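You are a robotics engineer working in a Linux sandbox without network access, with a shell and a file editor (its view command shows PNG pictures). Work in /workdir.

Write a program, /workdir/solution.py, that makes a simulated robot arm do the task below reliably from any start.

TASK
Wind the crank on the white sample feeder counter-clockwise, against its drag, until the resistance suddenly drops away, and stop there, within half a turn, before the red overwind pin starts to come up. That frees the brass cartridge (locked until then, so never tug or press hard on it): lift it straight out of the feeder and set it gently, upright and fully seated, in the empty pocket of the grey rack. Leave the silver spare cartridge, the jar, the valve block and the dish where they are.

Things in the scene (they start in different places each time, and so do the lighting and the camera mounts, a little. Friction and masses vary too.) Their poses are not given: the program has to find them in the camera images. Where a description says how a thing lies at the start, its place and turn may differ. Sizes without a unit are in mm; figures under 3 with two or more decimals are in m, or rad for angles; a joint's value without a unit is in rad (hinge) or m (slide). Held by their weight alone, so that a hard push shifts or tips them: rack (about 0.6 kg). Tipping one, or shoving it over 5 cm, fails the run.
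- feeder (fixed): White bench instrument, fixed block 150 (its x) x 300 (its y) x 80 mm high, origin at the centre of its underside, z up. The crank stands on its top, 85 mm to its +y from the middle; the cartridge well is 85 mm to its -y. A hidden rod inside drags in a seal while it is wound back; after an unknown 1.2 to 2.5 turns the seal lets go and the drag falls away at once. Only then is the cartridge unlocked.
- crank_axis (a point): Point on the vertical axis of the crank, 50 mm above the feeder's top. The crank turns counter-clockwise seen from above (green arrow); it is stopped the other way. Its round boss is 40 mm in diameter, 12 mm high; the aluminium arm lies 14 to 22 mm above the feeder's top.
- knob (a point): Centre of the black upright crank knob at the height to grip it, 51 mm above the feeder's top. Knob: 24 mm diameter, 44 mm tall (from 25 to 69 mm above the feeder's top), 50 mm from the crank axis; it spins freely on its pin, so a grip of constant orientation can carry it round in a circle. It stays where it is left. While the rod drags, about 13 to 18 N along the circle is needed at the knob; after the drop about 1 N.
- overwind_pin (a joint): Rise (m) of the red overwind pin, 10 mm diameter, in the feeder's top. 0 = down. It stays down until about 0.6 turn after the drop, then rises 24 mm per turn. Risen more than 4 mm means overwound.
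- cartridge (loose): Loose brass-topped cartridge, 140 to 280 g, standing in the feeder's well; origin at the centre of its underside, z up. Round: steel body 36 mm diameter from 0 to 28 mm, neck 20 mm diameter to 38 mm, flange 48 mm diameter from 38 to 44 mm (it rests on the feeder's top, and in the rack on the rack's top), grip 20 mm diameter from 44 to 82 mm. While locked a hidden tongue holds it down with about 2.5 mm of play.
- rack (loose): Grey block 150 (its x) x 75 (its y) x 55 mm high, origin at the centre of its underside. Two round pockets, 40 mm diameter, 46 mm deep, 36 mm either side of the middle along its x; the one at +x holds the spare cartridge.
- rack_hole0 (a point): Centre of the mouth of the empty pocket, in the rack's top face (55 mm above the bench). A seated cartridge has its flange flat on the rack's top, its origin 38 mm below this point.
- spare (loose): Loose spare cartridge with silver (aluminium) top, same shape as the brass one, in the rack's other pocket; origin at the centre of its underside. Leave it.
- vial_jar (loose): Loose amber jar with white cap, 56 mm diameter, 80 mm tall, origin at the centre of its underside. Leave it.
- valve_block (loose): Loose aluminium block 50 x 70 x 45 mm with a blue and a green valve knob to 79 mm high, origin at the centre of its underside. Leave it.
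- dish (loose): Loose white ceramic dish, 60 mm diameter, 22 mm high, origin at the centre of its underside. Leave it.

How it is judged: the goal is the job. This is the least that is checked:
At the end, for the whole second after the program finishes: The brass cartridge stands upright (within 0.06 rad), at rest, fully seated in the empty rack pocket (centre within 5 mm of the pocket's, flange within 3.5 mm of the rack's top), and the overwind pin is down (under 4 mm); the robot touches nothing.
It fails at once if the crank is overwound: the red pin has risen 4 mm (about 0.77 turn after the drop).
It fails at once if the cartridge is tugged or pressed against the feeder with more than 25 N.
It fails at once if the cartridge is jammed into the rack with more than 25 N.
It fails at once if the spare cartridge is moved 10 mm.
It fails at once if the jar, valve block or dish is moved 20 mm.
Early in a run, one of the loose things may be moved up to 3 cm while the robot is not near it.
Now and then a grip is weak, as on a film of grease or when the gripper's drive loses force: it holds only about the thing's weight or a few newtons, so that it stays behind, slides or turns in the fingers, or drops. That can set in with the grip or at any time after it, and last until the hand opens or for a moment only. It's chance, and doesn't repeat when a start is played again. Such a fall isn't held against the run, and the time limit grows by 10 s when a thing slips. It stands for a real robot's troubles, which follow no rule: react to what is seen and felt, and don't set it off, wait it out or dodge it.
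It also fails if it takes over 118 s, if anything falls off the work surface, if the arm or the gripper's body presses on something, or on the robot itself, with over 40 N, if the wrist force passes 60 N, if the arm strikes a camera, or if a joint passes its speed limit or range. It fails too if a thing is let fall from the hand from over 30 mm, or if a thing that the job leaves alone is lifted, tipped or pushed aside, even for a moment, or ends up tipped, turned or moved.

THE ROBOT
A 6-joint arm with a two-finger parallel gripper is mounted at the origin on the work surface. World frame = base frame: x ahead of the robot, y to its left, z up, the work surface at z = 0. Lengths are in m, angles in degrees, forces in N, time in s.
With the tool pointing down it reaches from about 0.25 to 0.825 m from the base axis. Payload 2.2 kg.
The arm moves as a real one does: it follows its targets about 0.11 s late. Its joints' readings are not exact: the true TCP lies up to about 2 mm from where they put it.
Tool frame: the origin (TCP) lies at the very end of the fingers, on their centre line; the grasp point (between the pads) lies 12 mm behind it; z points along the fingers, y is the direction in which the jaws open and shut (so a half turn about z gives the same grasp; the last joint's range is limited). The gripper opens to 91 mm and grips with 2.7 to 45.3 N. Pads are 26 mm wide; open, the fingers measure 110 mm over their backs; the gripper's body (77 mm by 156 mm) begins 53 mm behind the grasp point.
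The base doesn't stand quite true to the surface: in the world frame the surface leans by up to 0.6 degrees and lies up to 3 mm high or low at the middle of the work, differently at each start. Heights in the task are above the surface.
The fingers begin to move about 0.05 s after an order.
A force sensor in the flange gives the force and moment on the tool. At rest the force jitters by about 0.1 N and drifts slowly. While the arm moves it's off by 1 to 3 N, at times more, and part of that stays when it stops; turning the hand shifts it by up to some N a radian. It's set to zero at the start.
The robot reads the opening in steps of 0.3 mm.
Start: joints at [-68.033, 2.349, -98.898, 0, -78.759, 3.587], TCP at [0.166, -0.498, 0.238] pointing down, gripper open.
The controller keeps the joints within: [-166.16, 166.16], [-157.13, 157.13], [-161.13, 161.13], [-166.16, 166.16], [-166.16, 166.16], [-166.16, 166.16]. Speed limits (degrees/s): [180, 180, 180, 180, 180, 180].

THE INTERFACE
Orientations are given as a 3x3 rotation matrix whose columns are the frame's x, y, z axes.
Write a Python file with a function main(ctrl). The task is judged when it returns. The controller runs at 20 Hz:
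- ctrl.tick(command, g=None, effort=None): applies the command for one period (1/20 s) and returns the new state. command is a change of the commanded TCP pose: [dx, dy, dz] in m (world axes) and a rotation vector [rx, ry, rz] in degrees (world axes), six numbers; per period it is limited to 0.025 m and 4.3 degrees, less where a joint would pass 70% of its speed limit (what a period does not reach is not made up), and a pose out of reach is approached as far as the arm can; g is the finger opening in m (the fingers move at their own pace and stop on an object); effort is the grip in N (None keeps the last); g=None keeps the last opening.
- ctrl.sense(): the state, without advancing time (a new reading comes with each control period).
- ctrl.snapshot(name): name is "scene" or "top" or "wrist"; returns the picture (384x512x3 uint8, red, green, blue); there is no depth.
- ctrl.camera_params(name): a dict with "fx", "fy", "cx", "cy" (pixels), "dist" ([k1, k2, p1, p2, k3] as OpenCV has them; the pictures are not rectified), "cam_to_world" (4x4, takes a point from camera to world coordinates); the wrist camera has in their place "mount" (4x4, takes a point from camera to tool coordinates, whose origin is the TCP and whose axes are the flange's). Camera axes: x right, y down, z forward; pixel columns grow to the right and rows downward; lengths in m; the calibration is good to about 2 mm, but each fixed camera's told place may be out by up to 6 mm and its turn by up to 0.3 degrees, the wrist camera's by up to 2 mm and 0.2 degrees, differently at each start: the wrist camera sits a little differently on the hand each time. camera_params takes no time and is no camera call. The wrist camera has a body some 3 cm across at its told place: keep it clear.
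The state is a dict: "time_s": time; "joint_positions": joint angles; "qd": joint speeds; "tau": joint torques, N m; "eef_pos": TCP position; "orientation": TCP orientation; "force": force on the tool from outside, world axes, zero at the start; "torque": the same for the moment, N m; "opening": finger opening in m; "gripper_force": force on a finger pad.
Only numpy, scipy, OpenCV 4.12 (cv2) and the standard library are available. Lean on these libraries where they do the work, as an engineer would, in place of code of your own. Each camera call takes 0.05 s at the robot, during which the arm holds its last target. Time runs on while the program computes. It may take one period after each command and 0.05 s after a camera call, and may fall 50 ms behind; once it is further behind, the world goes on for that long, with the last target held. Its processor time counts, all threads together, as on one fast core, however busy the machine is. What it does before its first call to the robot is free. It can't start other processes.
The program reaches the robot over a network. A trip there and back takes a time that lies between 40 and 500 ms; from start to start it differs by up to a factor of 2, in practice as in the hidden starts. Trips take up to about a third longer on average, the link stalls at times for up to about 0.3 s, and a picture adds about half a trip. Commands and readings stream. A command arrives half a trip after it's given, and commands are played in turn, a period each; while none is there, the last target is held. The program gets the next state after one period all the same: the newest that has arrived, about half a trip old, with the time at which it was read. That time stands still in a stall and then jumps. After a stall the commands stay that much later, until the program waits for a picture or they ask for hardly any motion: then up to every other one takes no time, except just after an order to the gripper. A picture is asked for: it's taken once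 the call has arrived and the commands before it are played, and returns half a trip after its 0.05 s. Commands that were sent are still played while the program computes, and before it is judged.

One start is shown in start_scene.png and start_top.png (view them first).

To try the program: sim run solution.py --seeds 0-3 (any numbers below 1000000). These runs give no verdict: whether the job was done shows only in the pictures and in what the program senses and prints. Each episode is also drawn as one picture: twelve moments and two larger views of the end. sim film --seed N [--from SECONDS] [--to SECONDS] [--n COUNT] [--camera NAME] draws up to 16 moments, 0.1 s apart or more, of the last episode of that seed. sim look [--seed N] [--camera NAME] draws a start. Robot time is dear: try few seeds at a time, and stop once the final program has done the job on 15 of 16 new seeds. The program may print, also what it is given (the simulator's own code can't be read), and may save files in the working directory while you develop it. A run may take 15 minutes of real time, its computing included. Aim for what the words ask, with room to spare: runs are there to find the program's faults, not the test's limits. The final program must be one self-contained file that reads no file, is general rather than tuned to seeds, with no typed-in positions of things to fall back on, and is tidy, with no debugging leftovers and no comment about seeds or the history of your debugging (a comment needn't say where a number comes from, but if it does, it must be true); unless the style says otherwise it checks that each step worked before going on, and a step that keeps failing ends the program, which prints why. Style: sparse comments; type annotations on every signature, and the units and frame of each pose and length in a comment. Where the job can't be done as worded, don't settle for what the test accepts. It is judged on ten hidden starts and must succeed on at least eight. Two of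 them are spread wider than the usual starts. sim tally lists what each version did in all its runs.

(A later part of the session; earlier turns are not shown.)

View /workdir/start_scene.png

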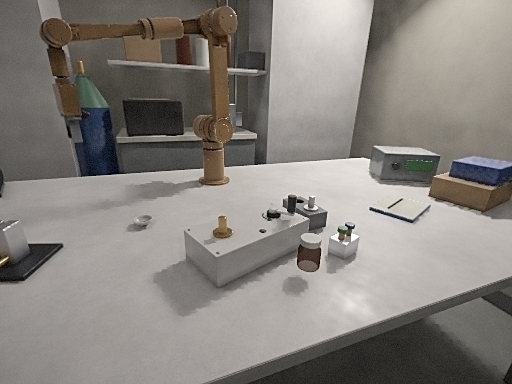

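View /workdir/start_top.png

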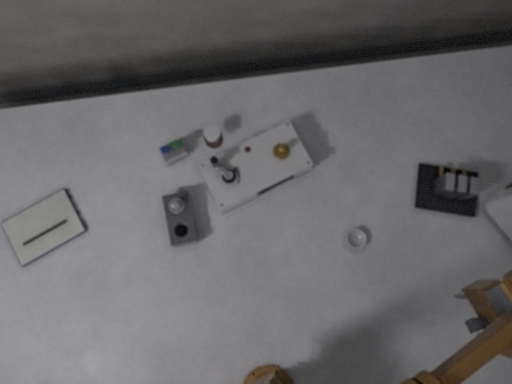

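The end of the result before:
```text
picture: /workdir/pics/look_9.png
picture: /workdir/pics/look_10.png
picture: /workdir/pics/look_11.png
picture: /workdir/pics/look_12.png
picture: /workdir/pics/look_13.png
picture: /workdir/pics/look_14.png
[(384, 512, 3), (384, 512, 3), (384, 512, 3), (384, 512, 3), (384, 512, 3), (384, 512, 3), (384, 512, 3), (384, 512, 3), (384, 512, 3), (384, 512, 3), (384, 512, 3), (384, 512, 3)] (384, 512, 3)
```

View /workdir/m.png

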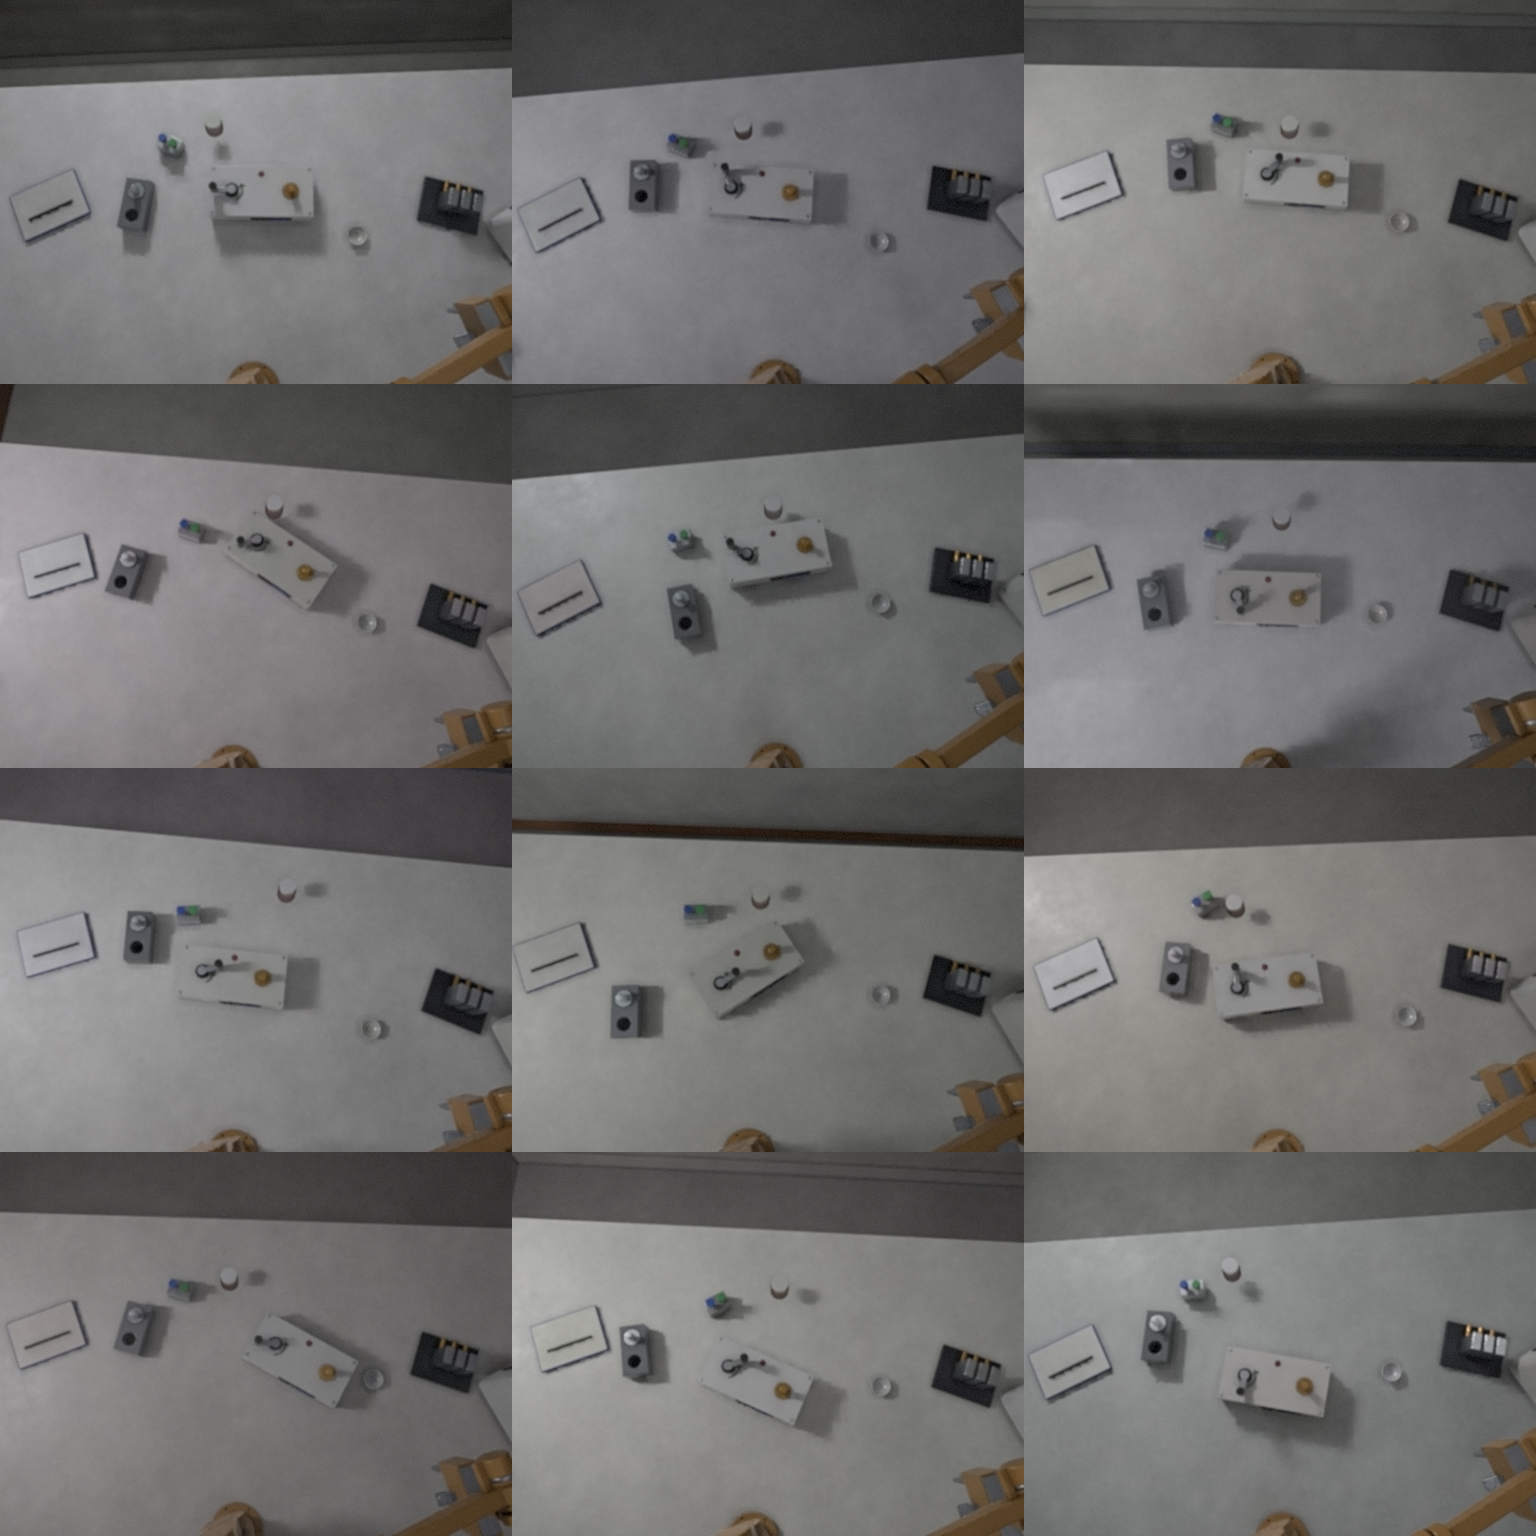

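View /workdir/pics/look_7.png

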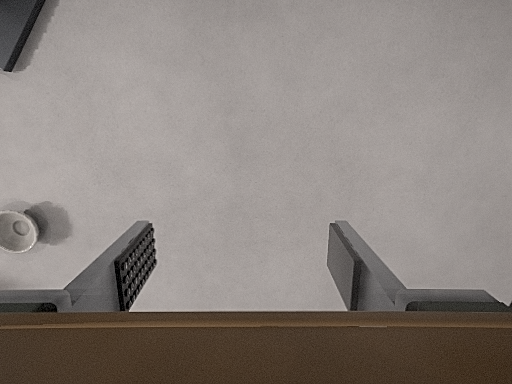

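```bash
cd /workdir; mkdir -p d; cat > p0.py <<'E'
import numpy as np, pickle, time, os
def main(ctrl):
    np.set_printoptions(precision=4,suppress=True)
    print(ctrl.sense())
    for n in ['scene','top','wrist']:
        print(n, ctrl.camera_params(n))
    for i in range(30):
        s=ctrl.tick([0,0,0.005 if i<6 else 0,0,0,0], g=0.03 if i==0 else None)
        print(i, round(s['time_s'],3), np.array(s['eef_pos']), np.array(s['force']), s['opening'], s['gripper_force'])
    print(os.getcwd())
E
sim run p0.py --seeds 1
```

```text
seed 1: ran (2.88 s)
  peaks (forces smoothed over 0.04 s; joint_speed as a share of its limit): {'wrist_N': 0.72, 'joint_speed': 0.06}
  printed:
    {'time_s': 0.0, 'joint_positions': array([-68.0334,   2.3851, -98.9531,   0.0071, -78.7585,   3.5869]), 'qd': array([-0.0175,  0.0133, -0.0804,  0.0187,  0.1008,  0.0754]), 'tau': array([  0.111 , -19.7203,  17.2906,  -0.4501,  -0.0042,   0.0049]), 'eef_pos': array([ 0.1654, -0.4978,  0.2376]), 'orientation': array([[ 0.3153, -0.949 , -0.0005],
           [-0.949 , -0.3153,  0.0016],
           [-0.0017, -0.    , -1.    ]]), 'force': array([0., 0., 0.]), 'torque': array([0.0129, 0.0086, 0.0049]), 'gripper_force': 0.0, 'opening': 0.091224}
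    scene {'fx': 263.91626215075377, 'fy': 263.91626215075377, 'cx': 255.42506311614952, 'cy': 196.5789902118645, 'dist': array([0.0114, 0.    , 0.    , 0.    , 0.    ]), 'cam_to_world': array([[ 0.3947,  0.3198, -0.8614,  1.2062],
           [ 0.9188, -0.1319,  0.372 , -0.2834],
           [ 0.0053, -0.9383, -0.3459,  0.3537],
           [ 0.    ,  0.    ,  0.    ,  1.    ]])}
    top {'fx': 442.0225559074642, 'fy': 442.0225559074642, 'cx': 250.64274642405584, 'cy': 187.081779695152, 'dist': array([-0.0123,  0.    ,  0.    ,  0.    ,  0.    ]), 'cam_to_world': array([[-0.0387, -0.9775,  0.2072,  0.2946],
           [-0.9992,  0.0397,  0.0005, -0.0068],
           [-0.0087, -0.207 , -0.9783,  1.3316],
           [ 0.    ,  0.    ,  0.    ,  1.    ]])}
    wrist {'fx': 308.077576886125, 'fy': 308.077576886125, 'cx': 253.33426112650764, 'cy': 187.5319246049313, 'dist': array([0.0231, 0.    , 0.    , 0.    , 0.    ]), 'mount': array([[-0.0006, -0.965 , -0.2624,  0.0711],
           [ 1.    , -0.0009,  0.0008,  0.0057],
           [-0.001 , -0.2624,  0.965 , -0.1524],
           [ 0.    ,  0.    ,  0.    ,  1.    ]])}
    0 0.0 [ 0.1654 -0.4978  0.2376] [0. 0. 0.] 0.091224 0.0
    1 0.025 [ 0.1654 -0.4978  0.2376] [ 0.1126 -0.0149 -0.1505] 0.091224 0.0
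    2 0.075 [ 0.1654 -0.4978  0.2376] [ 0.1223  0.0222 -0.054 ] 0.091224 0.0
    3 0.125 [ 0.1654 -0.4978  0.2376] [ 0.0527  0.2439 -0.0218] 0.091224 0.0
    4 0.175 [ 0.1655 -0.498   0.2381] [ 0.2665  0.1939 -0.7502] 0.08946 0.0
    5 0.225 [ 0.1654 -0.4976  0.2409] [ 0.2978 -0.0016 -1.0875] 0.085176 0.0
    6 0.275 [ 0.1654 -0.4976  0.2457] [ 0.5452  0.375  -0.8721] 0.080136 0.0
    7 0.325 [ 0.1655 -0.498   0.2514] [0.241  0.285  0.0472] 0.074844 0.0
    8 0.375 [ 0.1656 -0.4983  0.2571] [-0.5045 -0.0652 -0.7188] 0.0693 0.0
    9 0.425 [ 0.1657 -0.4985  0.2626] [0.014  0.499  0.4301] 0.063756 0.0
    10 0.475 [ 0.1658 -0.4988  0.2668] [0.2768 0.4731 0.713 ] 0.058212 0.0
    11 0.525 [ 0.1659 -0.499   0.2688] [0.0699 0.2731 0.4838] 0.052668 0.0
    12 0.575 [ 0.1658 -0.4988  0.2691] [0.2232 0.0044 0.1528] 0.047124 0.0
    13 0.625 [ 0.1657 -0.4986  0.2691] [ 0.3551  0.0812 -0.2113] 0.04158 0.0
    14 0.675 [ 0.1657 -0.4985  0.2691] [ 0.0424  0.0346 -0.3138] 0.036036 0.0
    15 0.725 [ 0.1657 -0.4985  0.2691] [ 0.1123 -0.0907 -0.7094] 0.032004 0.0
    16 0.775 [ 0.1657 -0.4985  0.2691] [ 0.0678  0.0307 -0.5845] 0.030744 0.0
    17 0.825 [ 0.1657 -0.4985  0.2691] [ 0.062  -0.0639 -0.3327] 0.03024 0.0
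    18 0.875 [ 0.1657 -0.4985  0.2691] [-0.0384 -0.0559 -0.2712] 0.029988 0.0
    19 0.925 [ 0.1657 -0.4985  0.2691] [ 0.0141  0.1429 -0.2398] 0.029988 0.0
    20 0.975 [ 0.1657 -0.4984  0.2691] [ 0.0692 -0.0336 -0.463 ] 0.029988 0.0
    21 1.025 [ 0.1657 -0.4984  0.2691] [-0.0599  0.0615 -0.4147] 0.029988 0.0
    22 1.075 [ 0.1657 -0.4984  0.2691] [ 0.1514  0.1726 -0.2139] 0.029988 0.0
    23 1.125 [ 0.1657 -0.4984  0.2691] [ 0.2084  0.086  -0.3042] 0.029988 0.0
    24 1.175 [ 0.1657 -0.4984  0.2691] [-0.0042  0.2447 -0.2657] 0.029988 0.0
    25 1.225 [ 0.1657 -0.4984  0.2691] [ 0.0308 -0.0654 -0.3165] 0.029988 0.0
    26 1.275 [ 0.1657 -0.4984  0.2691] [ 0.0626  0.0151 -0.1844] 0.029988 0.0
    27 1.325 [ 0.1657 -0.4984  0.2691] [-0.0831  0.3072 -0.2338] 0.029988 0.0
    28 1.375 [ 0.1657 -0.4984  0.2691] [ 0.005   0.1372 -0.2084] 0.029988 0.0
    29 1.425 [ 0.1657 -0.4984  0.2691] [ 0.1109  0.0515 -0.2092] 0.029988 0.0
    /workdir
seed 1 drawn, picture: /workdir/pics/film_1_1.png
1 run
```

```bash
cd /workdir; cat > p1.py <<'E'
import numpy as np, pickle, time, os, cv2
from scipy.spatial.transform import Rotation as Rot
def down(yaw):
    c,s=np.cos(yaw),np.sin(yaw); return np.array([[c,s,0],[s,-c,0],[0,0,-1.]])
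def main(ctrl):
    np.set_printoptions(precision=4,suppress=True)
    s=ctrl.sense(); P=[s['eef_pos'].copy(), s['orientation'].copy()]
    cams={n:ctrl.camera_params(n) for n in ['scene','top','wrist']}
    D=dict(cams=cams,top=ctrl.snapshot('top'),scene=ctrl.snapshot('scene'),views=[])
    def px(u,v,z):
        c=cams['top'];T=c['cam_to_world'];d=T[:3,:3]@[(u-c['cx'])/c['fx'],(v-c['cy'])/c['fy'],1]
        return T[:3,3]+d*(z-T[2,3])/d[2]
    def move(p,yaw):
        R=down(np.radians(yaw)); dp=p-P[0]; dr=Rot.from_matrix(R@P[1].T).as_rotvec(degrees=True)
        n=int(max(np.linalg.norm(dp)/0.011,np.linalg.norm(dr)/2,12))
        u=np.linspace(0,1,n+1);u=(1-np.cos(np.pi*u))/2
        for d in np.diff(u): ctrl.tick(np.r_[dp*d,dr*d])
        P[:]=[p,R]
        for i in range(8): s=ctrl.tick(np.zeros(6))
        im=ctrl.snapshot('wrist'); s2=ctrl.sense(); s3=ctrl.tick(np.zeros(6))
        print(s['time_s'],s2['time_s'],s3['time_s'],(s2['eef_pos']-p)*1000,Rot.from_matrix(s2['orientation']@R.T).as_rotvec(degrees=True),s2['force'],s2['joint_positions'])
        D['views'].append((im,s2))
    ca=px(290,191,.09);ax=px(232,190,.09);h=px(131,214,.055)
    def at(q,z,dx=0): return np.array([q[0]+dx,q[1],z])
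    move(at(ca,.24),0)
    move(at(ca,.15,-.02),0)
    move(at(ax,.24),0)
    move(at(ax,.175,-.02),0)
    move(at(ax,.175),70)
    move(at(ax,.175),-70)
    move(at(h,.2),0)
    move(at(h,.125,-.02),0)
    pickle.dump(D,open('d/p1.pkl','wb'))
E
sim run p1.py --seeds 1; python3 -c "
import pickle,cv2,numpy as np
D=pickle.load(open('d/p1.pkl','rb'));ims=[v[0] for v in D['views']]+[D['scene']]
cv2.imwrite('m.png',np.vstack([np.hstack(ims[i:i+3]) for i in range(0,9,3)])[...,::-1])"
```

View /workdir/m.png

```text
seed 1: ran (19.96 s)
  peaks (forces smoothed over 0.04 s; joint_speed as a share of its limit): {'wrist_N': 1.37, 'joint_speed': 0.35}
  printed:
    3.3083 3.6 3.65 [ 0.0379 -0.5246  1.06  ] [-0.0108 -0.1172 -0.0084] [ 2.1532  7.2026 -0.2511] [ -8.9904   6.4528 -94.2587   0.0078 -79.1712  -8.9835]
    4.65 4.9417 4.9917 [ 0.3589 -0.3831  1.0585] [-0.0094 -0.1006  0.012 ] [2.6324 7.3129 0.4636] [  -9.3049    7.3607 -103.6297    0.0075  -68.9089   -9.3196]
    6.2417 6.5333 6.5833 [-0.0534 -1.0004  0.4747] [ 0.0167 -0.0679 -0.0704] [ 1.9722  6.9528 -0.3401] [  8.2304   6.306  -94.4839   0.0069 -79.1405   8.2995]
    7.5833 7.875 7.925 [ 0.196  -0.2135  0.953 ] [ 0.0222 -0.0963 -0.0023] [ 2.424   7.1454 -0.0198] [   8.6179    5.8604 -102.3447    0.0079  -71.6965    8.6177]
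    10.075 10.375 10.425 [ 0.1195 -0.7734  0.7167] [ 0.0156 -0.0566  0.0191] [-3.4965 11.4875 -0.071 ] [  8.2508   8.7106 -99.2345   0.0077 -71.9966 -61.7707]
    14.325 14.6167 14.6667 [-0.0596 -1.1303  0.6655] [-0.0738  0.0253 -0.091 ] [ 0.0211  0.65   -0.1491] [  8.2585   8.7496 -99.2036  -0.0729 -72.0825  78.372 ]
    16.8167 17.1083 17.1583 [ 0.0658 -0.399   0.8929] [-0.0338 -0.1131  0.0324] [1.9345 6.7077 0.3418] [ 37.8779  15.2773 -88.7065  -0.0991 -75.9476  37.8694]
    18.1583 18.45 18.5 [ 0.3856 -0.4589  0.8531] [-0.03   -0.1087  0.0189] [1.979  7.0637 0.4742] [ 39.044   16.4722 -95.9995  -0.0993 -67.4628  39.0631]
seed 1 drawn, picture: /workdir/pics/film_2_1.png
1 run
```

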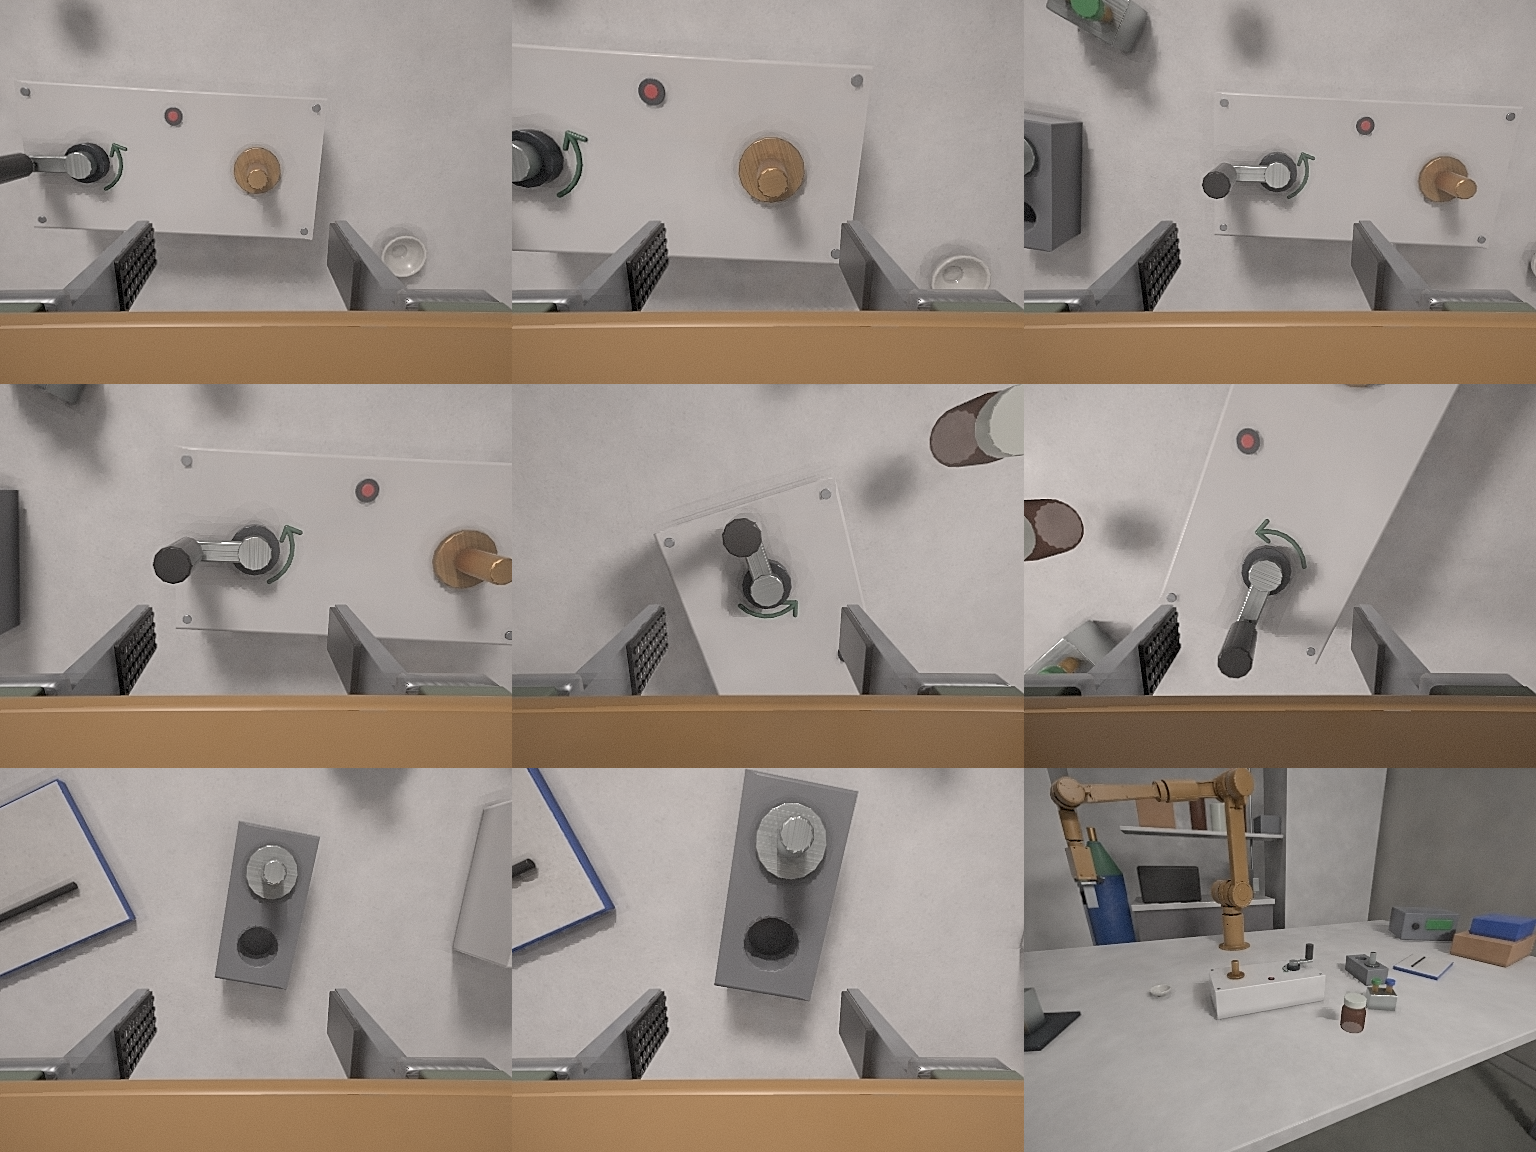

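```bash
cd /workdir; python3 -c "
import pickle,cv2,numpy as np
D=pickle.load(open('d/p1.pkl','rb'));ims=[v[0] for v in D['views']]
def c(i,x,y,r=80): return cv2.resize(ims[i][y-r:y+r,x-r:x+r],(560,560),interpolation=cv2.INTER_CUBIC)
t=cv2.resize(D['top'][110:310,110:330],(560,560),interpolation=cv2.INTER_CUBIC)
cv2.imwrite('m.png',np.vstack([np.hstack([c(1,260,170,60),c(3,225,170),c(4,245,185)]),np.hstack([c(5,235,220),c(7,270,120,120),t])])[...,::-1])"
```

View /workdir/m.png

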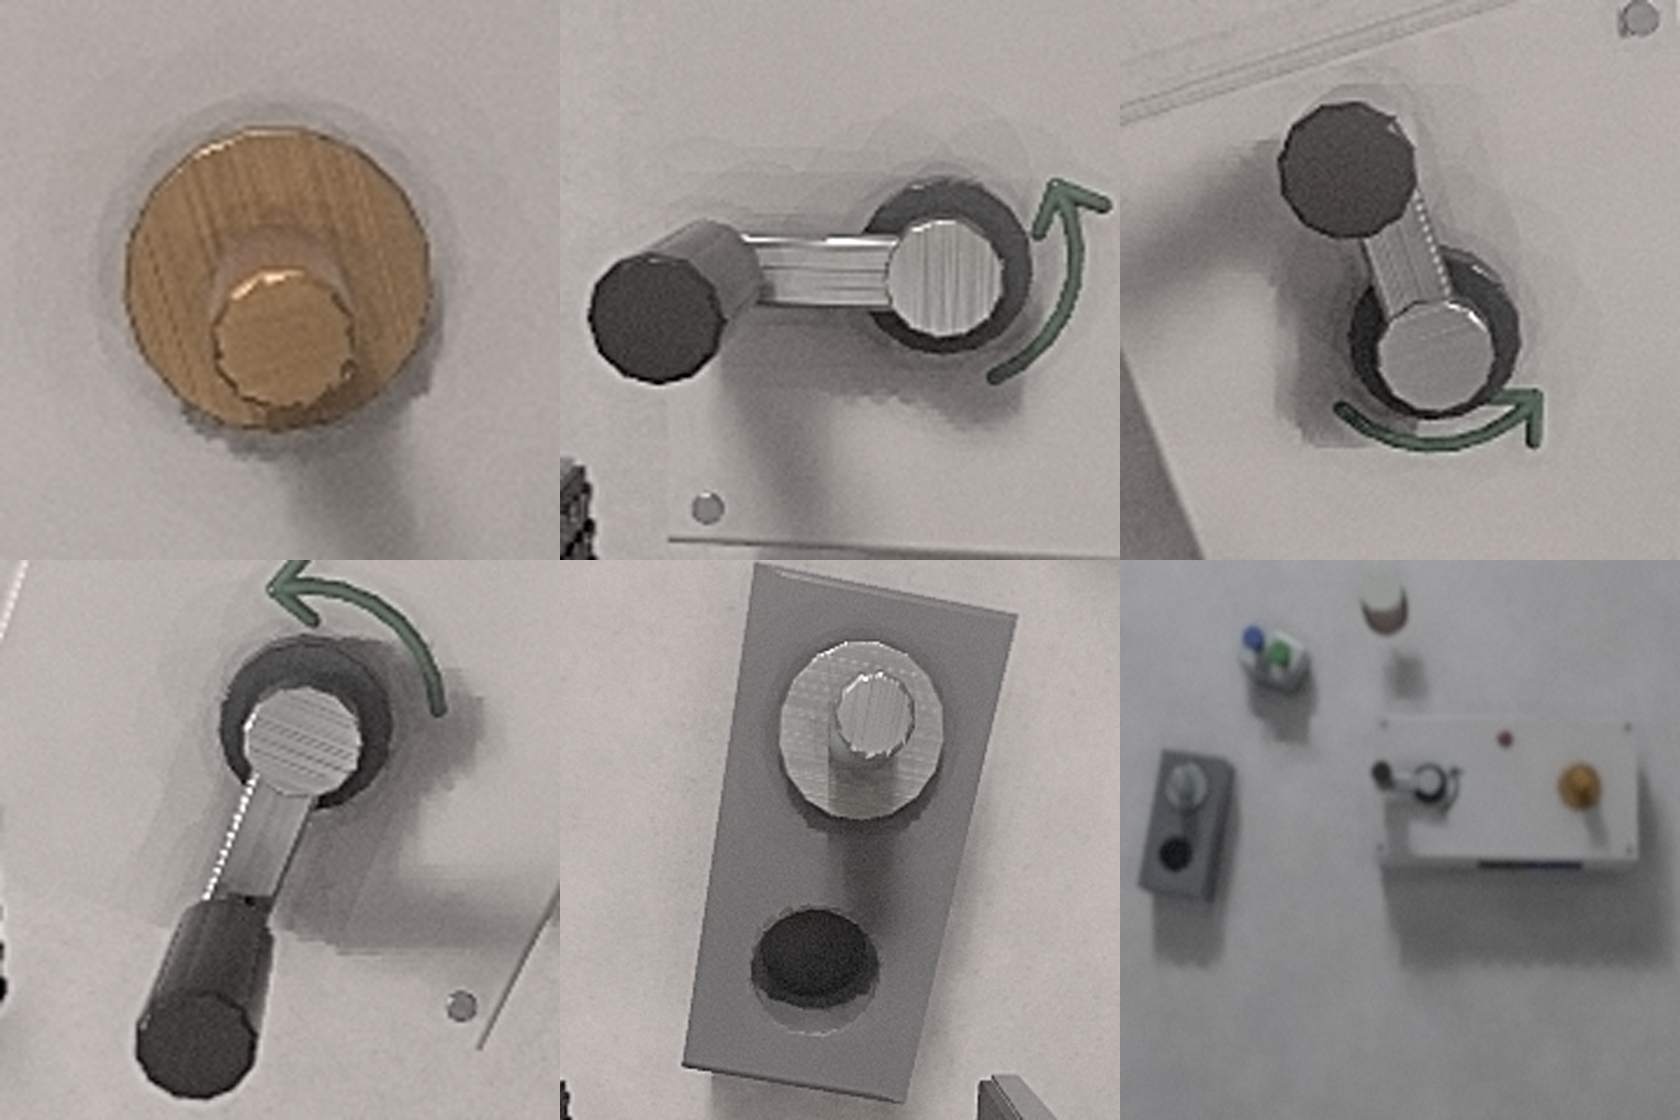

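```bash
cd /workdir; cat > part_vision.py <<'E'
"""Wind the feeder's crank until its drag drops, then move the brass cartridge to the rack.

Lengths are in m, angles in rad, forces in N and times in s. Positions and directions are in
the world (base) frame unless a comment names another frame. A yaw is a turn about world z.
"""
from __future__ import annotations

from typing import Any, Callable, NamedTuple

import cv2
import numpy as np
from scipy.optimize import least_squares
from scipy.spatial.transform import Rotation

Array = np.ndarray
State = dict[str, Any]

PERIOD = 0.05
UP = np.array([0.0, 0.0, 1.0])

# Feeder, in m. A cylinder is (radius, bottom, top), with heights above the feeder's top.
FEEDER_HEIGHT = 0.080
FEEDER_SPAN = 0.085  # from the middle to the crank axis (+y) and the well (-y), feeder frame
CRANK_RADIUS = 0.050
BOSS = (0.020, 0.0, 0.012)
KNOB = (0.012, 0.025, 0.069)
KNOB_GRIP_HEIGHT = 0.051

# Cartridge, in m, with heights above its underside.
BODY = (0.018, 0.0, 0.028)
FLANGE = (0.024, 0.038, 0.044)
STEM = (0.010, 0.044, 0.082)
STEM_GRIP_HEIGHT = 0.064

# Rack, in m, rack frame.
RACK_SIZE = (0.150, 0.075, 0.055)
POCKET_OFFSET = 0.036
POCKET_RADIUS = 0.020
POCKET_DEPTH = 0.046


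class Failure(Exception):
    """A step did not work and cannot be put right."""


def heading(angle: float | Array) -> Array:
    """Level unit vector(s) at a yaw."""
    return np.stack([np.cos(angle), np.sin(angle), np.zeros_like(angle)], axis=-1)


# ---------------------------------------------------------------- pictures

class View:
    """A picture with its camera's pose (4x4, camera to world, m)."""

    def __init__(self, image: Array, params: dict[str, Any], pose: Array, tool: Array) -> None:
        rgb = image.astype(np.float32) + 8.0
        grey = rgb.mean(axis=2)
        yellow = (rgb[..., 0] - rgb[..., 2]) / (rgb[..., 0] + rgb[..., 2])
        bench = np.s_[80:220:3, ::3]
        self.light = grey / np.float32(np.percentile(grey[bench], 70))
        self.dark = -self.light
        self.brass = 2.5 * (yellow - np.median(yellow[bench]))
        self.matrix = np.array([[params["fx"], 0, params["cx"]],
                                [0, params["fy"], params["cy"]], [0, 0, 1]])
        self.dist = np.asarray(params["dist"], float)
        self.rotation = pose[:3, :3]
        self.eye = pose[:3, 3]
        self.tool = tool  # orientation of the hand that carries the camera

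    def project(self, points: Array) -> Array:
        """World points (m) to pixels."""
        local = (points - self.eye) @ self.rotation
        return cv2.projectPoints(local, np.zeros(3), np.zeros(3), self.matrix, self.dist)[0][:, 0]

    def sample(self, channel: str, pixels: Array) -> Array:
        return cv2.remap(getattr(self, channel), pixels.astype(np.float32), None,
                         cv2.INTER_LINEAR, borderMode=cv2.BORDER_REPLICATE)

    def plan(self, centre: Array, size: int, step: float) -> Array:
        """Light and brass map of the level plane round centre (world, m), step m per cell.

        Columns run along world x and rows along world y."""
        corner = centre - np.array([1, 1, 0]) * step * (size - 1) / 2
        cell_to_ray = self.rotation.T @ np.column_stack([[step, 0, 0], [0, step, 0],
                                                         corner - self.eye])
        pixels = cv2.initUndistortRectifyMap(self.matrix, self.dist, np.linalg.inv(cell_to_ray),
                                             np.eye(3), (size, size), cv2.CV_32FC2)[0]
        return np.dstack([self.sample("light", pixels), self.sample("brass", pixels)])


def grid(length: float, width: float, step: float) -> tuple[Array, Array]:
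    """Cell coordinates (m, the thing's own frame) of a template."""
    nx, ny = round(length / 2 / step), round(width / 2 / step)
    return np.meshgrid(np.arange(-nx, nx + 1) * step, np.arange(-ny, ny + 1) * step)


def feeder_template(step: float) -> Array:
    x, y = grid(0.120, 0.270, step)
    template = np.full(x.shape + (2,), (1.0, 0.0), np.float32)
    template[np.hypot(x, y - FEEDER_SPAN) < BOSS[0]] = (0.3, 0.0)
    template[np.hypot(x, y - FEEDER_SPAN) < 0.6 * BOSS[0]] = (0.8, 0.0)
    template[np.hypot(x, y + FEEDER_SPAN) < FLANGE[0]] = (0.65, 0.7)
    return cv2.GaussianBlur(template, (0, 0), 0.8)


def rack_template(step: float) -> Array:
    x, y = grid(RACK_SIZE[0] + 0.03, RACK_SIZE[1] + 0.03, step)
    template = np.full(x.shape + (2,), (0.9, 0.0), np.float32)
    template[(abs(x) < RACK_SIZE[0] / 2) & (abs(y) < RACK_SIZE[1] / 2), 0] = 0.55
    template[np.hypot(x + POCKET_OFFSET, y) < 0.9 * POCKET_RADIUS, 0] = 0.15
    template[np.hypot(x - POCKET_OFFSET, y) < FLANGE[0], 0] = 0.8
    return cv2.GaussianBlur(template, (0, 0), 0.8)


def match(view: View, draw: Callable[[float], Array], centre: Array, reach: float,
          step: float) -> tuple[Array, float, float]:
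    """Best position (world, m), yaw and correlation of a template within reach m of centre."""
    size = 2 * round(reach / step) + 1
    plan, template = view.plan(centre, size, step), draw(step)
    middle = (size - 1) / 2
    best = (centre, 0.0, -1.0)
    for degrees in range(-180, 180, 6):
        turn = cv2.getRotationMatrix2D((middle, middle), degrees, 1.0)
        turned = cv2.warpAffine(plan, turn, (size, size), borderMode=cv2.BORDER_REPLICATE)
        _, score, _, cell = cv2.minMaxLoc(cv2.matchTemplate(turned, template, cv2.TM_CCOEFF_NORMED))
        if score > best[2]:
            offset = np.array(cell) + (np.array(template.shape[1::-1]) - 1) / 2 - middle
            best = (centre + np.append(turn[:, :2].T @ offset * step, 0.0), np.radians(degrees), score)
    return best


class Edge(NamedTuple):
    """Outline points (world, m) and outward normals; the channel is higher on the inside."""
    points: Array
    normals: Array
    channel: str
    visible: Array


Outline = Callable[[Array, Array], list[Edge]]  # (parameters, camera position) -> edges
RIM = heading(np.linspace(0, 2 * np.pi, 48, endpoint=False))


def silhouette(base: Array, cylinder: tuple[float, float, float], eye: Array, channel: str) -> Edge:
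    """Outline of an upright cylinder over base, seen from eye (both world, m)."""
    radius, bottom, top = cylinder
    facing = RIM @ (eye - base) > radius
    points = base + radius * RIM + np.outer(np.where(facing, bottom, top), UP)
    return Edge(points, RIM, channel, np.ones(len(RIM), bool))


def find_edge(view: View, edge: Edge, reach: float) -> tuple[Array, Array, Array]:
    """Strongest steps within reach pixels of an outline: pixels, their normals, and validity."""
    pixels = view.project(edge.points)
    along = view.project(edge.points + 1e-4 * np.cross(UP, edge.normals)) - pixels
    normals = along[:, ::-1] * [-1, 1] / np.linalg.norm(along, axis=1, keepdims=True)
    offsets = np.arange(-reach - 1, reach + 1.01, 0.25)
    profile = view.sample(edge.channel, pixels[:, None] + offsets[:, None] * normals[:, None])
    fall = cv2.blur(profile[:, :-8] - profile[:, 8:], (5, 1))
    peak = fall.argmax(axis=1)
    found = pixels + offsets[4:-4][peak, None] * normals
    inside = np.all((found > 2) & (found < np.array(view.light.shape[::-1]) - 3), axis=1)
    return found, normals, edge.visible & inside & (fall.max(axis=1) > 0.06)


def fit(views: list[View], outline: Outline, guess: Array, spread: Array,
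        calibrate: bool = False, reach: float = 8.0) -> tuple[Array, Array, float]:
    """Fit an outline's parameters, expected within spread of guess, to the edges in the views.

    Returns them, the camera's offset from its assumed place (m, tool frame; fitted only if
    calibrate), and the share of the outline that was found where the result puts it."""
    prior = np.append(guess, [0.0, 0.0])
    scale = np.append(spread, [0.003 if calibrate else 1e-7] * 2)
    values = prior

    def edges(view: View, x: Array) -> list[Edge]:
        shift = view.tool[:, :2] @ x[-2:]
        # Carrying the eye along keeps each point on the same rim within one round.
        eye = view.eye + x[:3] - values[:3]
        return [e._replace(points=e.points - shift) for e in outline(x[:-2], eye)]

    def misfit(x: Array) -> Array:
        return np.concatenate([((view.project(e.points) - found) * normals).sum(axis=1)[valid]
                               for view, seen in zip(views, steps)
                               for e, (found, normals, valid) in zip(edges(view, x), seen)])

    for pixels in (reach, reach / 2, 2.5, 2.0):
        steps = [[find_edge(view, e, pixels) for e in edges(view, values)] for view in views]
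        result = least_squares(lambda u: np.append(misfit(prior + u * scale), u),
                               (values - prior) / scale, loss="soft_l1", f_scale=0.5, max_nfev=10)
        values = prior + result.x * scale
    expected = sum(e.visible.sum() for view in views for e in edges(view, values))
    share = np.sum(abs(result.fun[:-len(prior)]) < 1.2) / expected
    return values[:-2], np.append(values[-2:], 0.0), float(share)


def crank_outline(x: Array, eye: Array) -> list[Edge]:
    """x: the point where the axis meets the feeder's top (world, m), and the crank's yaw."""
    arm = heading(x[3])
    boss = silhouette(x[:3], BOSS, eye, "dark")
    knob = silhouette(x[:3] + CRANK_RADIUS * arm, KNOB, eye, "dark")
    return [boss._replace(visible=RIM @ arm < 0.7),
            knob._replace(visible=knob.points[:, 2] > x[2] + KNOB_GRIP_HEIGHT)]


def cartridge_outline(x: Array, eye: Array) -> list[Edge]:
    """x: the upright cartridge's origin (world, m)."""
    return [silhouette(x[:3], FLANGE, eye, "brass")]


def rack_outline(x: Array, eye: Array) -> list[Edge]:
    """x: the centre of the empty pocket's mouth (world, m), and the rack's yaw."""
    middle = x[:3] + POCKET_OFFSET * heading(x[3])
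    points, normals = [], []
    for side in range(4):
        normal = heading(x[3] + side * np.pi / 2)
        along = np.linspace(-0.44, 0.44, 20) * RACK_SIZE[1 - side % 2]
        points.append(middle + normal * RACK_SIZE[side % 2] / 2 + np.outer(along, np.cross(UP, normal)))
        normals.append(np.tile(normal, (len(along), 1)))
    points, normals = np.vstack(points), np.vstack(normals)
    sides = Edge(points, normals, "dark", ((eye - points) * normals).sum(axis=1) < 0)
    floor = x[:3] + POCKET_RADIUS * RIM - POCKET_DEPTH * UP
    at_mouth = floor + (eye - floor) * POCKET_DEPTH / (eye[2] - floor[0, 2])
    return [sides, Edge(floor, RIM, "dark", np.linalg.norm(at_mouth - x[:3], axis=1) < POCKET_RADIUS)]


def knob_yaw(views: list[View], axis: Array) -> float:
    """Rough yaw of the crank: where, round axis (world, m), the knob's black top is."""
    yaws = np.radians(np.arange(0, 360, 3))
    disc = np.vstack([0.85 * RIM[::3], 0.4 * RIM[::6]]) * KNOB[0] + KNOB[2] * UP
    points = (axis + CRANK_RADIUS * heading(yaws)[:, None] + disc).reshape(-1, 3)
    darkness = sum(v.sample("dark", v.project(points).reshape(len(yaws), -1, 2)) for v in views)
    return float(yaws[darkness.sum(axis=1).argmax()])
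E
cat > t1.py <<'E'
from part_vision import *
import pickle,time
cv2.setNumThreads(1)
np.set_printoptions(precision=4,suppress=True)
D=pickle.load(open('d/p1.pkl','rb'));c=D['cams']['top']
ims=[cv2.imread(f'pics/look_{i}.png')[...,::-1].copy() for i in [1,2,3,4,5,6,9,10,11,12,13,14]]+[cv2.imread('start_top.png')[...,::-1].copy()]
for im in ims:
    v=View(im,c,c['cam_to_world'],np.eye(3));t=time.process_time()
    f=match(v,feeder_template,np.array([.5,0,.085]),.7,.005);r=match(v,rack_template,np.array([.5,0,.055]),.7,.005)
    print(v.project(f[0][None]).round(),round(np.degrees(f[1])),round(f[2],2),v.project(r[0][None]).round(),round(np.degrees(r[1])),round(r[2],2),f[0],r[0],round(time.process_time()-t,2))
w=D['cams']['wrist'];V=[]
for im,s in D['views']:
    T=np.eye(4);T[:3,:3]=s['orientation'];T[:3,3]=s['eef_pos'];V.append(View(im,w,T@w['mount'],s['orientation']))
v=View(D['top'],c,c['cam_to_world'],np.eye(3));f=match(v,feeder_template,np.array([.5,0,.085]),.7,.005);r=match(v,rack_template,np.array([.5,0,.055]),.7,.005)
print(f,r)
f=match(V[2],feeder_template,f[0],.17,.002);print(f)
ax=f[0]+heading(f[1]+np.pi/2)*.085;ax[2]=.08;ca=f[0]-heading(f[1]+np.pi/2)*.085;ca[2]=.042
g=np.append(ax,knob_yaw(V[2:6],ax));print(g)
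for idx in ([2],[3],[4],[5],[3,4,5],[0,2,3,4,5],[2,4,5],[4,5]):
    t=time.process_time();print(idx,fit([V[i] for i in idx],crank_outline,g,np.array([.01,.01,.003,.2]),len(idx)>1),round(time.process_time()-t,2))
for idx in ([0],[1],[2],[0,1,2]):print(idx,fit([V[i] for i in idx],cartridge_outline,ca,np.array([.01,.01,.003])))
r=match(V[6],rack_template,r[0],.14,.002);print(r)
for idx in ([6],[7],[6,7]):print(idx,fit([V[i] for i in idx],rack_outline,np.append(r[0]-.036*heading(r[1]),r[1]),np.array([.01,.01,.003,.1])))
E
python3 t1.py
```

```text
[[292. 162.]] -96 0.84 [[234. 151.]] -84 0.73 [ 0.6272 -0.129   0.085 ] [0.6769 0.0387 0.055 ] 0.98
[[285. 164.]] -108 0.85 [[271. 129.]] -96 0.77 [ 0.6226 -0.1082  0.085 ] [ 0.7434 -0.0759  0.055 ] 0.98
[[300. 151.]] -90 0.85 [[308. 131.]] -96 0.78 [ 0.66  -0.155  0.085] [ 0.7319 -0.1853  0.055 ] 1.0
[[281. 173.]] -36 0.83 [[132. 201.]] -108 0.73 [ 0.5975 -0.0955  0.085 ] [0.5385 0.345  0.055 ] 0.97
[[264. 166.]] 6 0.85 [[230. 161.]] 24 0.69 [ 0.6206 -0.0477  0.085 ] [0.6457 0.0539 0.055 ] 0.97
[[244. 212.]] -6 0.77 [[294. 114.]] -78 0.77 [0.4867 0.0165 0.085 ] [ 0.7872 -0.1485  0.055 ] 0.96
[[269. 181.]] -108 0.83 [[326. 121.]] -84 0.75 [ 0.5748 -0.0611  0.085 ] [ 0.7619 -0.244   0.055 ] 1.03
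[[267. 156.]] -108 0.82 [[291. 125.]] -96 0.78 [ 0.6491 -0.059   0.085 ] [ 0.7521 -0.1371  0.055 ] 1.0
[[271. 182.]] -90 0.85 [[240. 138.]] -18 0.73 [ 0.57  -0.065  0.085] [0.7165 0.019  0.055 ] 0.99
[[301. 207.]] -30 0.84 [[269. 124.]] -84 0.74 [ 0.4956 -0.1476  0.085 ] [ 0.7586 -0.0683  0.055 ] 0.95
[[285. 212.]] -120 0.85 [[306. 148.]] -114 0.75 [ 0.4828 -0.0998  0.085 ] [ 0.6781 -0.1778  0.055 ] 0.98
[[288. 205.]] -108 0.87 [[234. 150.]] -144 0.78 [ 0.5008 -0.1107  0.085 ] [0.6816 0.0392 0.055 ] 1.01
[[257. 136.]] -36 0.89 [[179. 218.]] 12 0.78 [ 0.7125 -0.0308  0.085 ] [0.4818 0.2057 0.055 ] 0.99
(array([ 0.6272, -0.129 ,  0.085 ]), np.float64(-1.6755160819145565), 0.8424462080001831) (array([0.6769, 0.0387, 0.055 ]), np.float64(-1.4660765716752369), 0.73199462890625)
(array([ 0.6252, -0.1631,  0.085 ]), np.float64(-1.9896753472735358), 0.7580253481864929)
[ 0.7028 -0.1977  0.08    5.236 ]
[2] (array([ 0.7028, -0.1977,  0.08  ,  5.236 ]), array([0., 0., 0.]), 0.0) 0.01
[3] (array([ 0.7028, -0.1977,  0.08  ,  5.236 ]), array([0., 0., 0.]), 0.0) 0.01
[4] (array([ 0.7028, -0.1977,  0.08  ,  5.236 ]), array([0., 0., 0.]), 0.0) 0.01
[5] (array([ 0.7028, -0.1977,  0.08  ,  5.236 ]), array([0., 0., 0.]), 0.0) 0.01
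[3, 4, 5] (array([ 0.7028, -0.1977,  0.08  ,  5.236 ]), array([0., 0., 0.]), 0.0) 0.01
[0, 2, 3, 4, 5] (array([ 0.7028, -0.1977,  0.08  ,  5.236 ]), array([0., 0., 0.]), 0.0) 0.02
[2, 4, 5] (array([ 0.7028, -0.1977,  0.08  ,  5.236 ]), array([0., 0., 0.]), 0.0) 0.01
[4, 5] (array([ 0.7028, -0.1977,  0.08  ,  5.236 ]), array([0., 0., 0.]), 0.0) 0.01
[0] (array([ 0.5463, -0.1282,  0.0399]), array([0., 0., 0.]), 0.9166666666666666)
[1] (array([ 0.546 , -0.1288,  0.0403]), array([ 0., -0.,  0.]), 0.8958333333333334)
[2] (array([ 0.5455, -0.1317,  0.0367]), array([-0., -0.,  0.]), 0.875)
[0, 1, 2] (array([ 0.5465, -0.1286,  0.0416]), array([-0., -0.,  0.]), 0.8611111111111112)
(array([0.6829, 0.0587, 0.055 ]), np.float64(-1.5707963267948966), 0.4455154836177826)
[6] (array([ 0.6829,  0.0947,  0.055 , -1.5708]), array([0., 0., 0.]), 0.0)
[7] (array([ 0.6829,  0.0947,  0.055 , -1.5708]), array([0., 0., 0.]), 0.0)
[6, 7] (array([ 0.6829,  0.0947,  0.055 , -1.5708]), array([0., 0., 0.]), 0.0)
```

```bash
cd /workdir; python3 - <<'E'
s=open('part_vision.py').read()
a=s.index('def grid(');b=s.index('class Edge')
s=s[:a]+'''def grid(length: float, width: float) -> tuple[Array, Array]:
    """Cell coordinates (m, the thing's own frame) of a template."""
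    nx, ny = round(length / 2 / CELL), round(width / 2 / CELL)
    return np.meshgrid(np.arange(-nx, nx + 1) * CELL, np.arange(-ny, ny + 1) * CELL)


def likeness(plan: Array, template: Array, mask: Array) -> Array:
    """Per cell, how well a centred template matches in shape and in contrast (1 at best)."""
    weights = (mask / mask.sum()).astype(np.float32)
    pattern = cv2.GaussianBlur(template.astype(np.float32), (0, 0), 1.0)
    pattern -= (pattern * weights).sum()
    variance = cv2.filter2D(plan * plan, -1, weights) - cv2.filter2D(plan, -1, weights) ** 2
    return 2 * cv2.filter2D(plan, -1, pattern * weights) / (variance + (pattern ** 2 * weights).sum())


def best_cell(points: Array, scores: Array) -> tuple[Array, float]:
    cell = np.unravel_index(scores.argmax(), scores.shape)
    return points[cell].copy(), float(scores[cell])


def spot_flange(view: View, centre: Array, reach: float) -> tuple[Array, float]:
    """Rough position (world, m) and likeness of the brass flange within reach m of centre."""
    points, plan = view.plan("brass", centre, reach)
    radius = np.hypot(*grid(0.09, 0.09))
    return best_cell(points, likeness(plan, 0.7 * (radius < FLANGE[0]), radius < 0.045))


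def spot_boss(view: View, well: Array) -> tuple[Array, float]:
    """Rough position (world, m) and likeness of the crank's boss, given the well's position."""
    points, plan = view.plan("light", np.append(well[:2], FEEDER_HEIGHT + BOSS[2]), 0.22)
    radius = np.hypot(*grid(0.06, 0.06))
    template = np.select([radius < 0.6 * BOSS[0], radius < BOSS[0]], [0.85, 0.3], 0.95)
    in_place = abs(np.linalg.norm((points - well)[..., :2], axis=2) - WELL_TO_AXIS) < 0.012
    return best_cell(points, likeness(plan, template, radius < 0.028) * in_place)


def spot_pocket(view: View, centre: Array, reach: float) -> tuple[Array, float, float]:
    """Rough mouth of the empty pocket (world, m), the rack's yaw, and the rack's likeness."""
    points, plan = view.plan("light", centre, reach)
    u, v = grid(0.2, 0.2)
    best = (centre, 0.0, -1.0)
    for yaw in np.radians(np.arange(-180, 180, 6)):
        x, y = u * np.cos(yaw) + v * np.sin(yaw), v * np.cos(yaw) - u * np.sin(yaw)
        outside = np.maximum(abs(x) - RACK_SIZE[0] / 2, abs(y) - RACK_SIZE[1] / 2)
        template = np.select([np.hypot(x + POCKET_OFFSET, y) < 0.9 * POCKET_RADIUS,
                              np.hypot(x - POCKET_OFFSET, y) < FLANGE[0], outside < 0],
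                             [0.12, 0.75, 0.5], 0.9)
        middle, score = best_cell(points, likeness(plan, template, outside < 0.012))
        if score > best[2]:
            best = (middle - POCKET_OFFSET * heading(yaw), float(yaw), score)
    return best


'''+s[b:]
a=s.index('    def plan(');b=s.index('def grid(')
s=s[:a]+'''    def plan(self, channel: str, centre: Array, reach: float) -> tuple[Array, Array]:
        """Cells (world, m) of the level square reach m round centre, and a channel's map on them."""
        x, y = grid(2 * reach, 2 * reach)
        points = centre + np.dstack([x, y, np.zeros_like(x)])
        cell_to_ray = self.rotation.T @ np.column_stack([[CELL, 0, 0], [0, CELL, 0],
                                                         points[0, 0] - self.eye])
        pixels = cv2.initUndistortRectifyMap(self.matrix, self.dist, np.linalg.inv(cell_to_ray),
                                             np.eye(3), x.shape, cv2.CV_32FC2)[0]
        return points, self.sample(channel, pixels)


'''+s[b:]
s=s.replace("FEEDER_SPAN = 0.085  # from the middle to the crank axis (+y) and the well (-y), feeder frame","WELL_TO_AXIS = 0.170").replace("PERIOD = 0.05\n","PERIOD = 0.05\nCELL = 0.003  # m, resolution of the maps in which things are first spotted\n")
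open('part_vision.py','w').write(s)
s=open('t1.py').read()
a=s.index('    f=match');b=s.index("w=D[")
s=s[:a]+'''    f=spot_flange(v,np.array([.5,0,.09]),.7);b=spot_boss(v,f[0]);r=spot_pocket(v,np.array([.5,0,.055]),.7)
    print([(v.project(q[0][None]).round()[0].tolist(),round(q[-1],2)) for q in (f,b,r)],round(np.degrees(r[1])),f[0],r[0],round(time.process_time()-t,2))
'''+s[b:]
a=s.index("v=View(D['top']");b=s.index("g=np.append")
s=s[:a]+'''v=View(D['top'],c,c['cam_to_world'],np.eye(3));f=spot_flange(v,np.array([.5,0,.09]),.7);b=spot_boss(v,f[0]);r=spot_pocket(v,np.array([.5,0,.055]),.7)
print(f,b,r)
f=spot_flange(V[2],f[0],.08);b=spot_boss(V[2],f[0]);print(f,b)
ax=b[0];ax[2]=.08;ca=f[0];ca[2]=.042
'''+s[b:]
s=s.replace("r=match(V[6],rack_template,r[0],.14,.002)","r=spot_pocket(V[6],r[0],.18)").replace("r[0]-.036*heading(r[1])","r[0]")
open('t1.py','w').write(s)
E
python3 t1.py
```

```text
[([291.0, 191.0], 0.97), ([231.0, 190.0], 0.47), ([457.0, 219.0], 0.66)] 72 [ 0.542 -0.12   0.09 ] [ 0.4469 -0.6012  0.055 ] 1.6
[([278.0, 192.0], 0.97), ([219.0, 187.0], 0.55), ([129.0, 197.0], 0.7)] -96 [ 0.539 -0.084  0.09 ] [0.5488 0.3538 0.055 ] 1.6
[([301.0, 178.0], 0.98), ([243.0, 173.0], 0.61), ([212.0, 127.0], 0.64)] 84 [ 0.578 -0.153  0.09 ] [0.7572 0.1052 0.055 ] 1.52
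[([305.0, 188.0], 0.97), ([257.0, 156.0], 0.39), ([120.0, 198.0], 0.71)] -108 [ 0.548 -0.162  0.09 ] [0.5471 0.3792 0.055 ] 1.52
[([292.0, 160.0], 0.96), ([234.0, 169.0], 0.63), ([456.0, 203.0], 0.66)] 72 [ 0.632 -0.129  0.09 ] [ 0.4919 -0.6042  0.055 ] 1.53
[([273.0, 213.0], 0.92), ([212.0, 210.0], 0.41), ([194.0, 152.0], 0.67)] -72 [ 0.479 -0.066  0.09 ] [0.6809 0.1602 0.055 ] 1.51
[([262.0, 210.0], 0.98), ([202.0, 202.0], 0.6), ([136.0, 180.0], 0.69)] -96 [ 0.491 -0.036  0.09 ] [0.5998 0.3328 0.055 ] 1.54
[([259.0, 184.0], 0.97), ([208.0, 215.0], 0.59), ([112.0, 256.0], 0.69)] -90 [ 0.566 -0.03   0.09 ] [0.38  0.399 0.055] 1.54
[([272.0, 211.0], 0.97), ([214.0, 220.0], 0.48), ([184.0, 140.0], 0.67)] -84 [ 0.485 -0.063  0.09 ] [0.7182 0.1888 0.055 ] 1.55
[([326.0, 221.0], 0.97), ([275.0, 191.0], 0.65), ([458.0, 227.0], 0.64)] -24 [ 0.452 -0.216  0.09 ] [ 0.4221 -0.6004  0.055 ] 1.59
[([271.0, 239.0], 0.96), ([216.0, 213.0], 0.57), ([207.0, 155.0], 0.72)] -90 [ 0.407 -0.057  0.09 ] [0.668 0.12  0.055] 1.55
[([280.0, 234.0], 0.98), ([220.0, 223.0], 0.47), ([175.0, 146.0], 0.67)] -126 [ 0.419 -0.084  0.09 ] [0.7012 0.2181 0.055 ] 1.5
[([281.0, 151.0], 0.97), ([229.0, 176.0], 0.55), ([182.0, 230.0], 0.77)] 12 [ 0.662 -0.099  0.09 ] [0.4468 0.1965 0.055 ] 1.55
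(array([ 0.542, -0.12 ,  0.09 ]), 0.9683322906494141) (array([0.551, 0.051, 0.092]), 0.4724062383174896) (array([ 0.4469, -0.6012,  0.055 ]), 1.2566370614359172, 0.661359429359436)
(array([ 0.548, -0.126,  0.09 ]), 0.8710541725158691) (array([0.557, 0.042, 0.092]), 0.36644071340560913)
[0.557  0.042  0.08   1.5184]
[2] (array([0.5551, 0.0414, 0.0766, 1.5178]), array([ 0., -0.,  0.]), 1.0) 0.02
[3] (array([0.5543, 0.041 , 0.0764, 1.5119]), array([ 0., -0.,  0.]), 0.9523809523809523) 0.02
[4] (array([0.5558, 0.0399, 0.0784, 1.5169]), array([0., 0., 0.]), 0.9393939393939394) 0.02
[5] (array([0.5561, 0.0424, 0.0763, 1.5206]), array([ 0., -0.,  0.]), 0.9354838709677419) 0.02
[3, 4, 5] (array([0.5562, 0.0408, 0.0765, 1.5189]), array([0.0016, 0.0002, 0.    ]), 0.9473684210526315) 0.05
[0, 2, 3, 4, 5] (array([0.5562, 0.0408, 0.0769, 1.5178]), array([0.0013, 0.0003, 0.    ]), 0.821656050955414) 0.08
[2, 4, 5] (array([0.5564, 0.0409, 0.0768, 1.5193]), array([0.0013, 0.0003, 0.    ]), 0.9581151832460733) 0.05
[4, 5] (array([0.5563, 0.0408, 0.0767, 1.5197]), array([0.0014, 0.0003, 0.    ]), 0.9375) 0.04
[0] (array([ 0.5463, -0.1283,  0.0399]), array([ 0., -0.,  0.]), 0.9166666666666666)
[1] (array([ 0.546 , -0.1287,  0.0403]), array([ 0., -0.,  0.]), 0.8958333333333334)
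[2] (array([ 0.5455, -0.1317,  0.0366]), array([ 0., -0.,  0.]), 0.875)
[0, 1, 2] (array([ 0.5465, -0.1286,  0.0416]), array([-0., -0.,  0.]), 0.8680555555555556)
(array([ 0.4409, -0.4362,  0.055 ]), -1.5707963267948966, 0.46472981572151184)
[6] (array([ 0.4409, -0.4362,  0.055 , -1.5708]), array([0., 0., 0.]), 0.0)
[7] (array([ 0.4409, -0.4362,  0.055 , -1.5708]), array([0., 0., 0.]), 0.0)
[6, 7] (array([ 0.4409, -0.4362,  0.055 , -1.5708]), array([0., 0., 0.]), 0.0)
```

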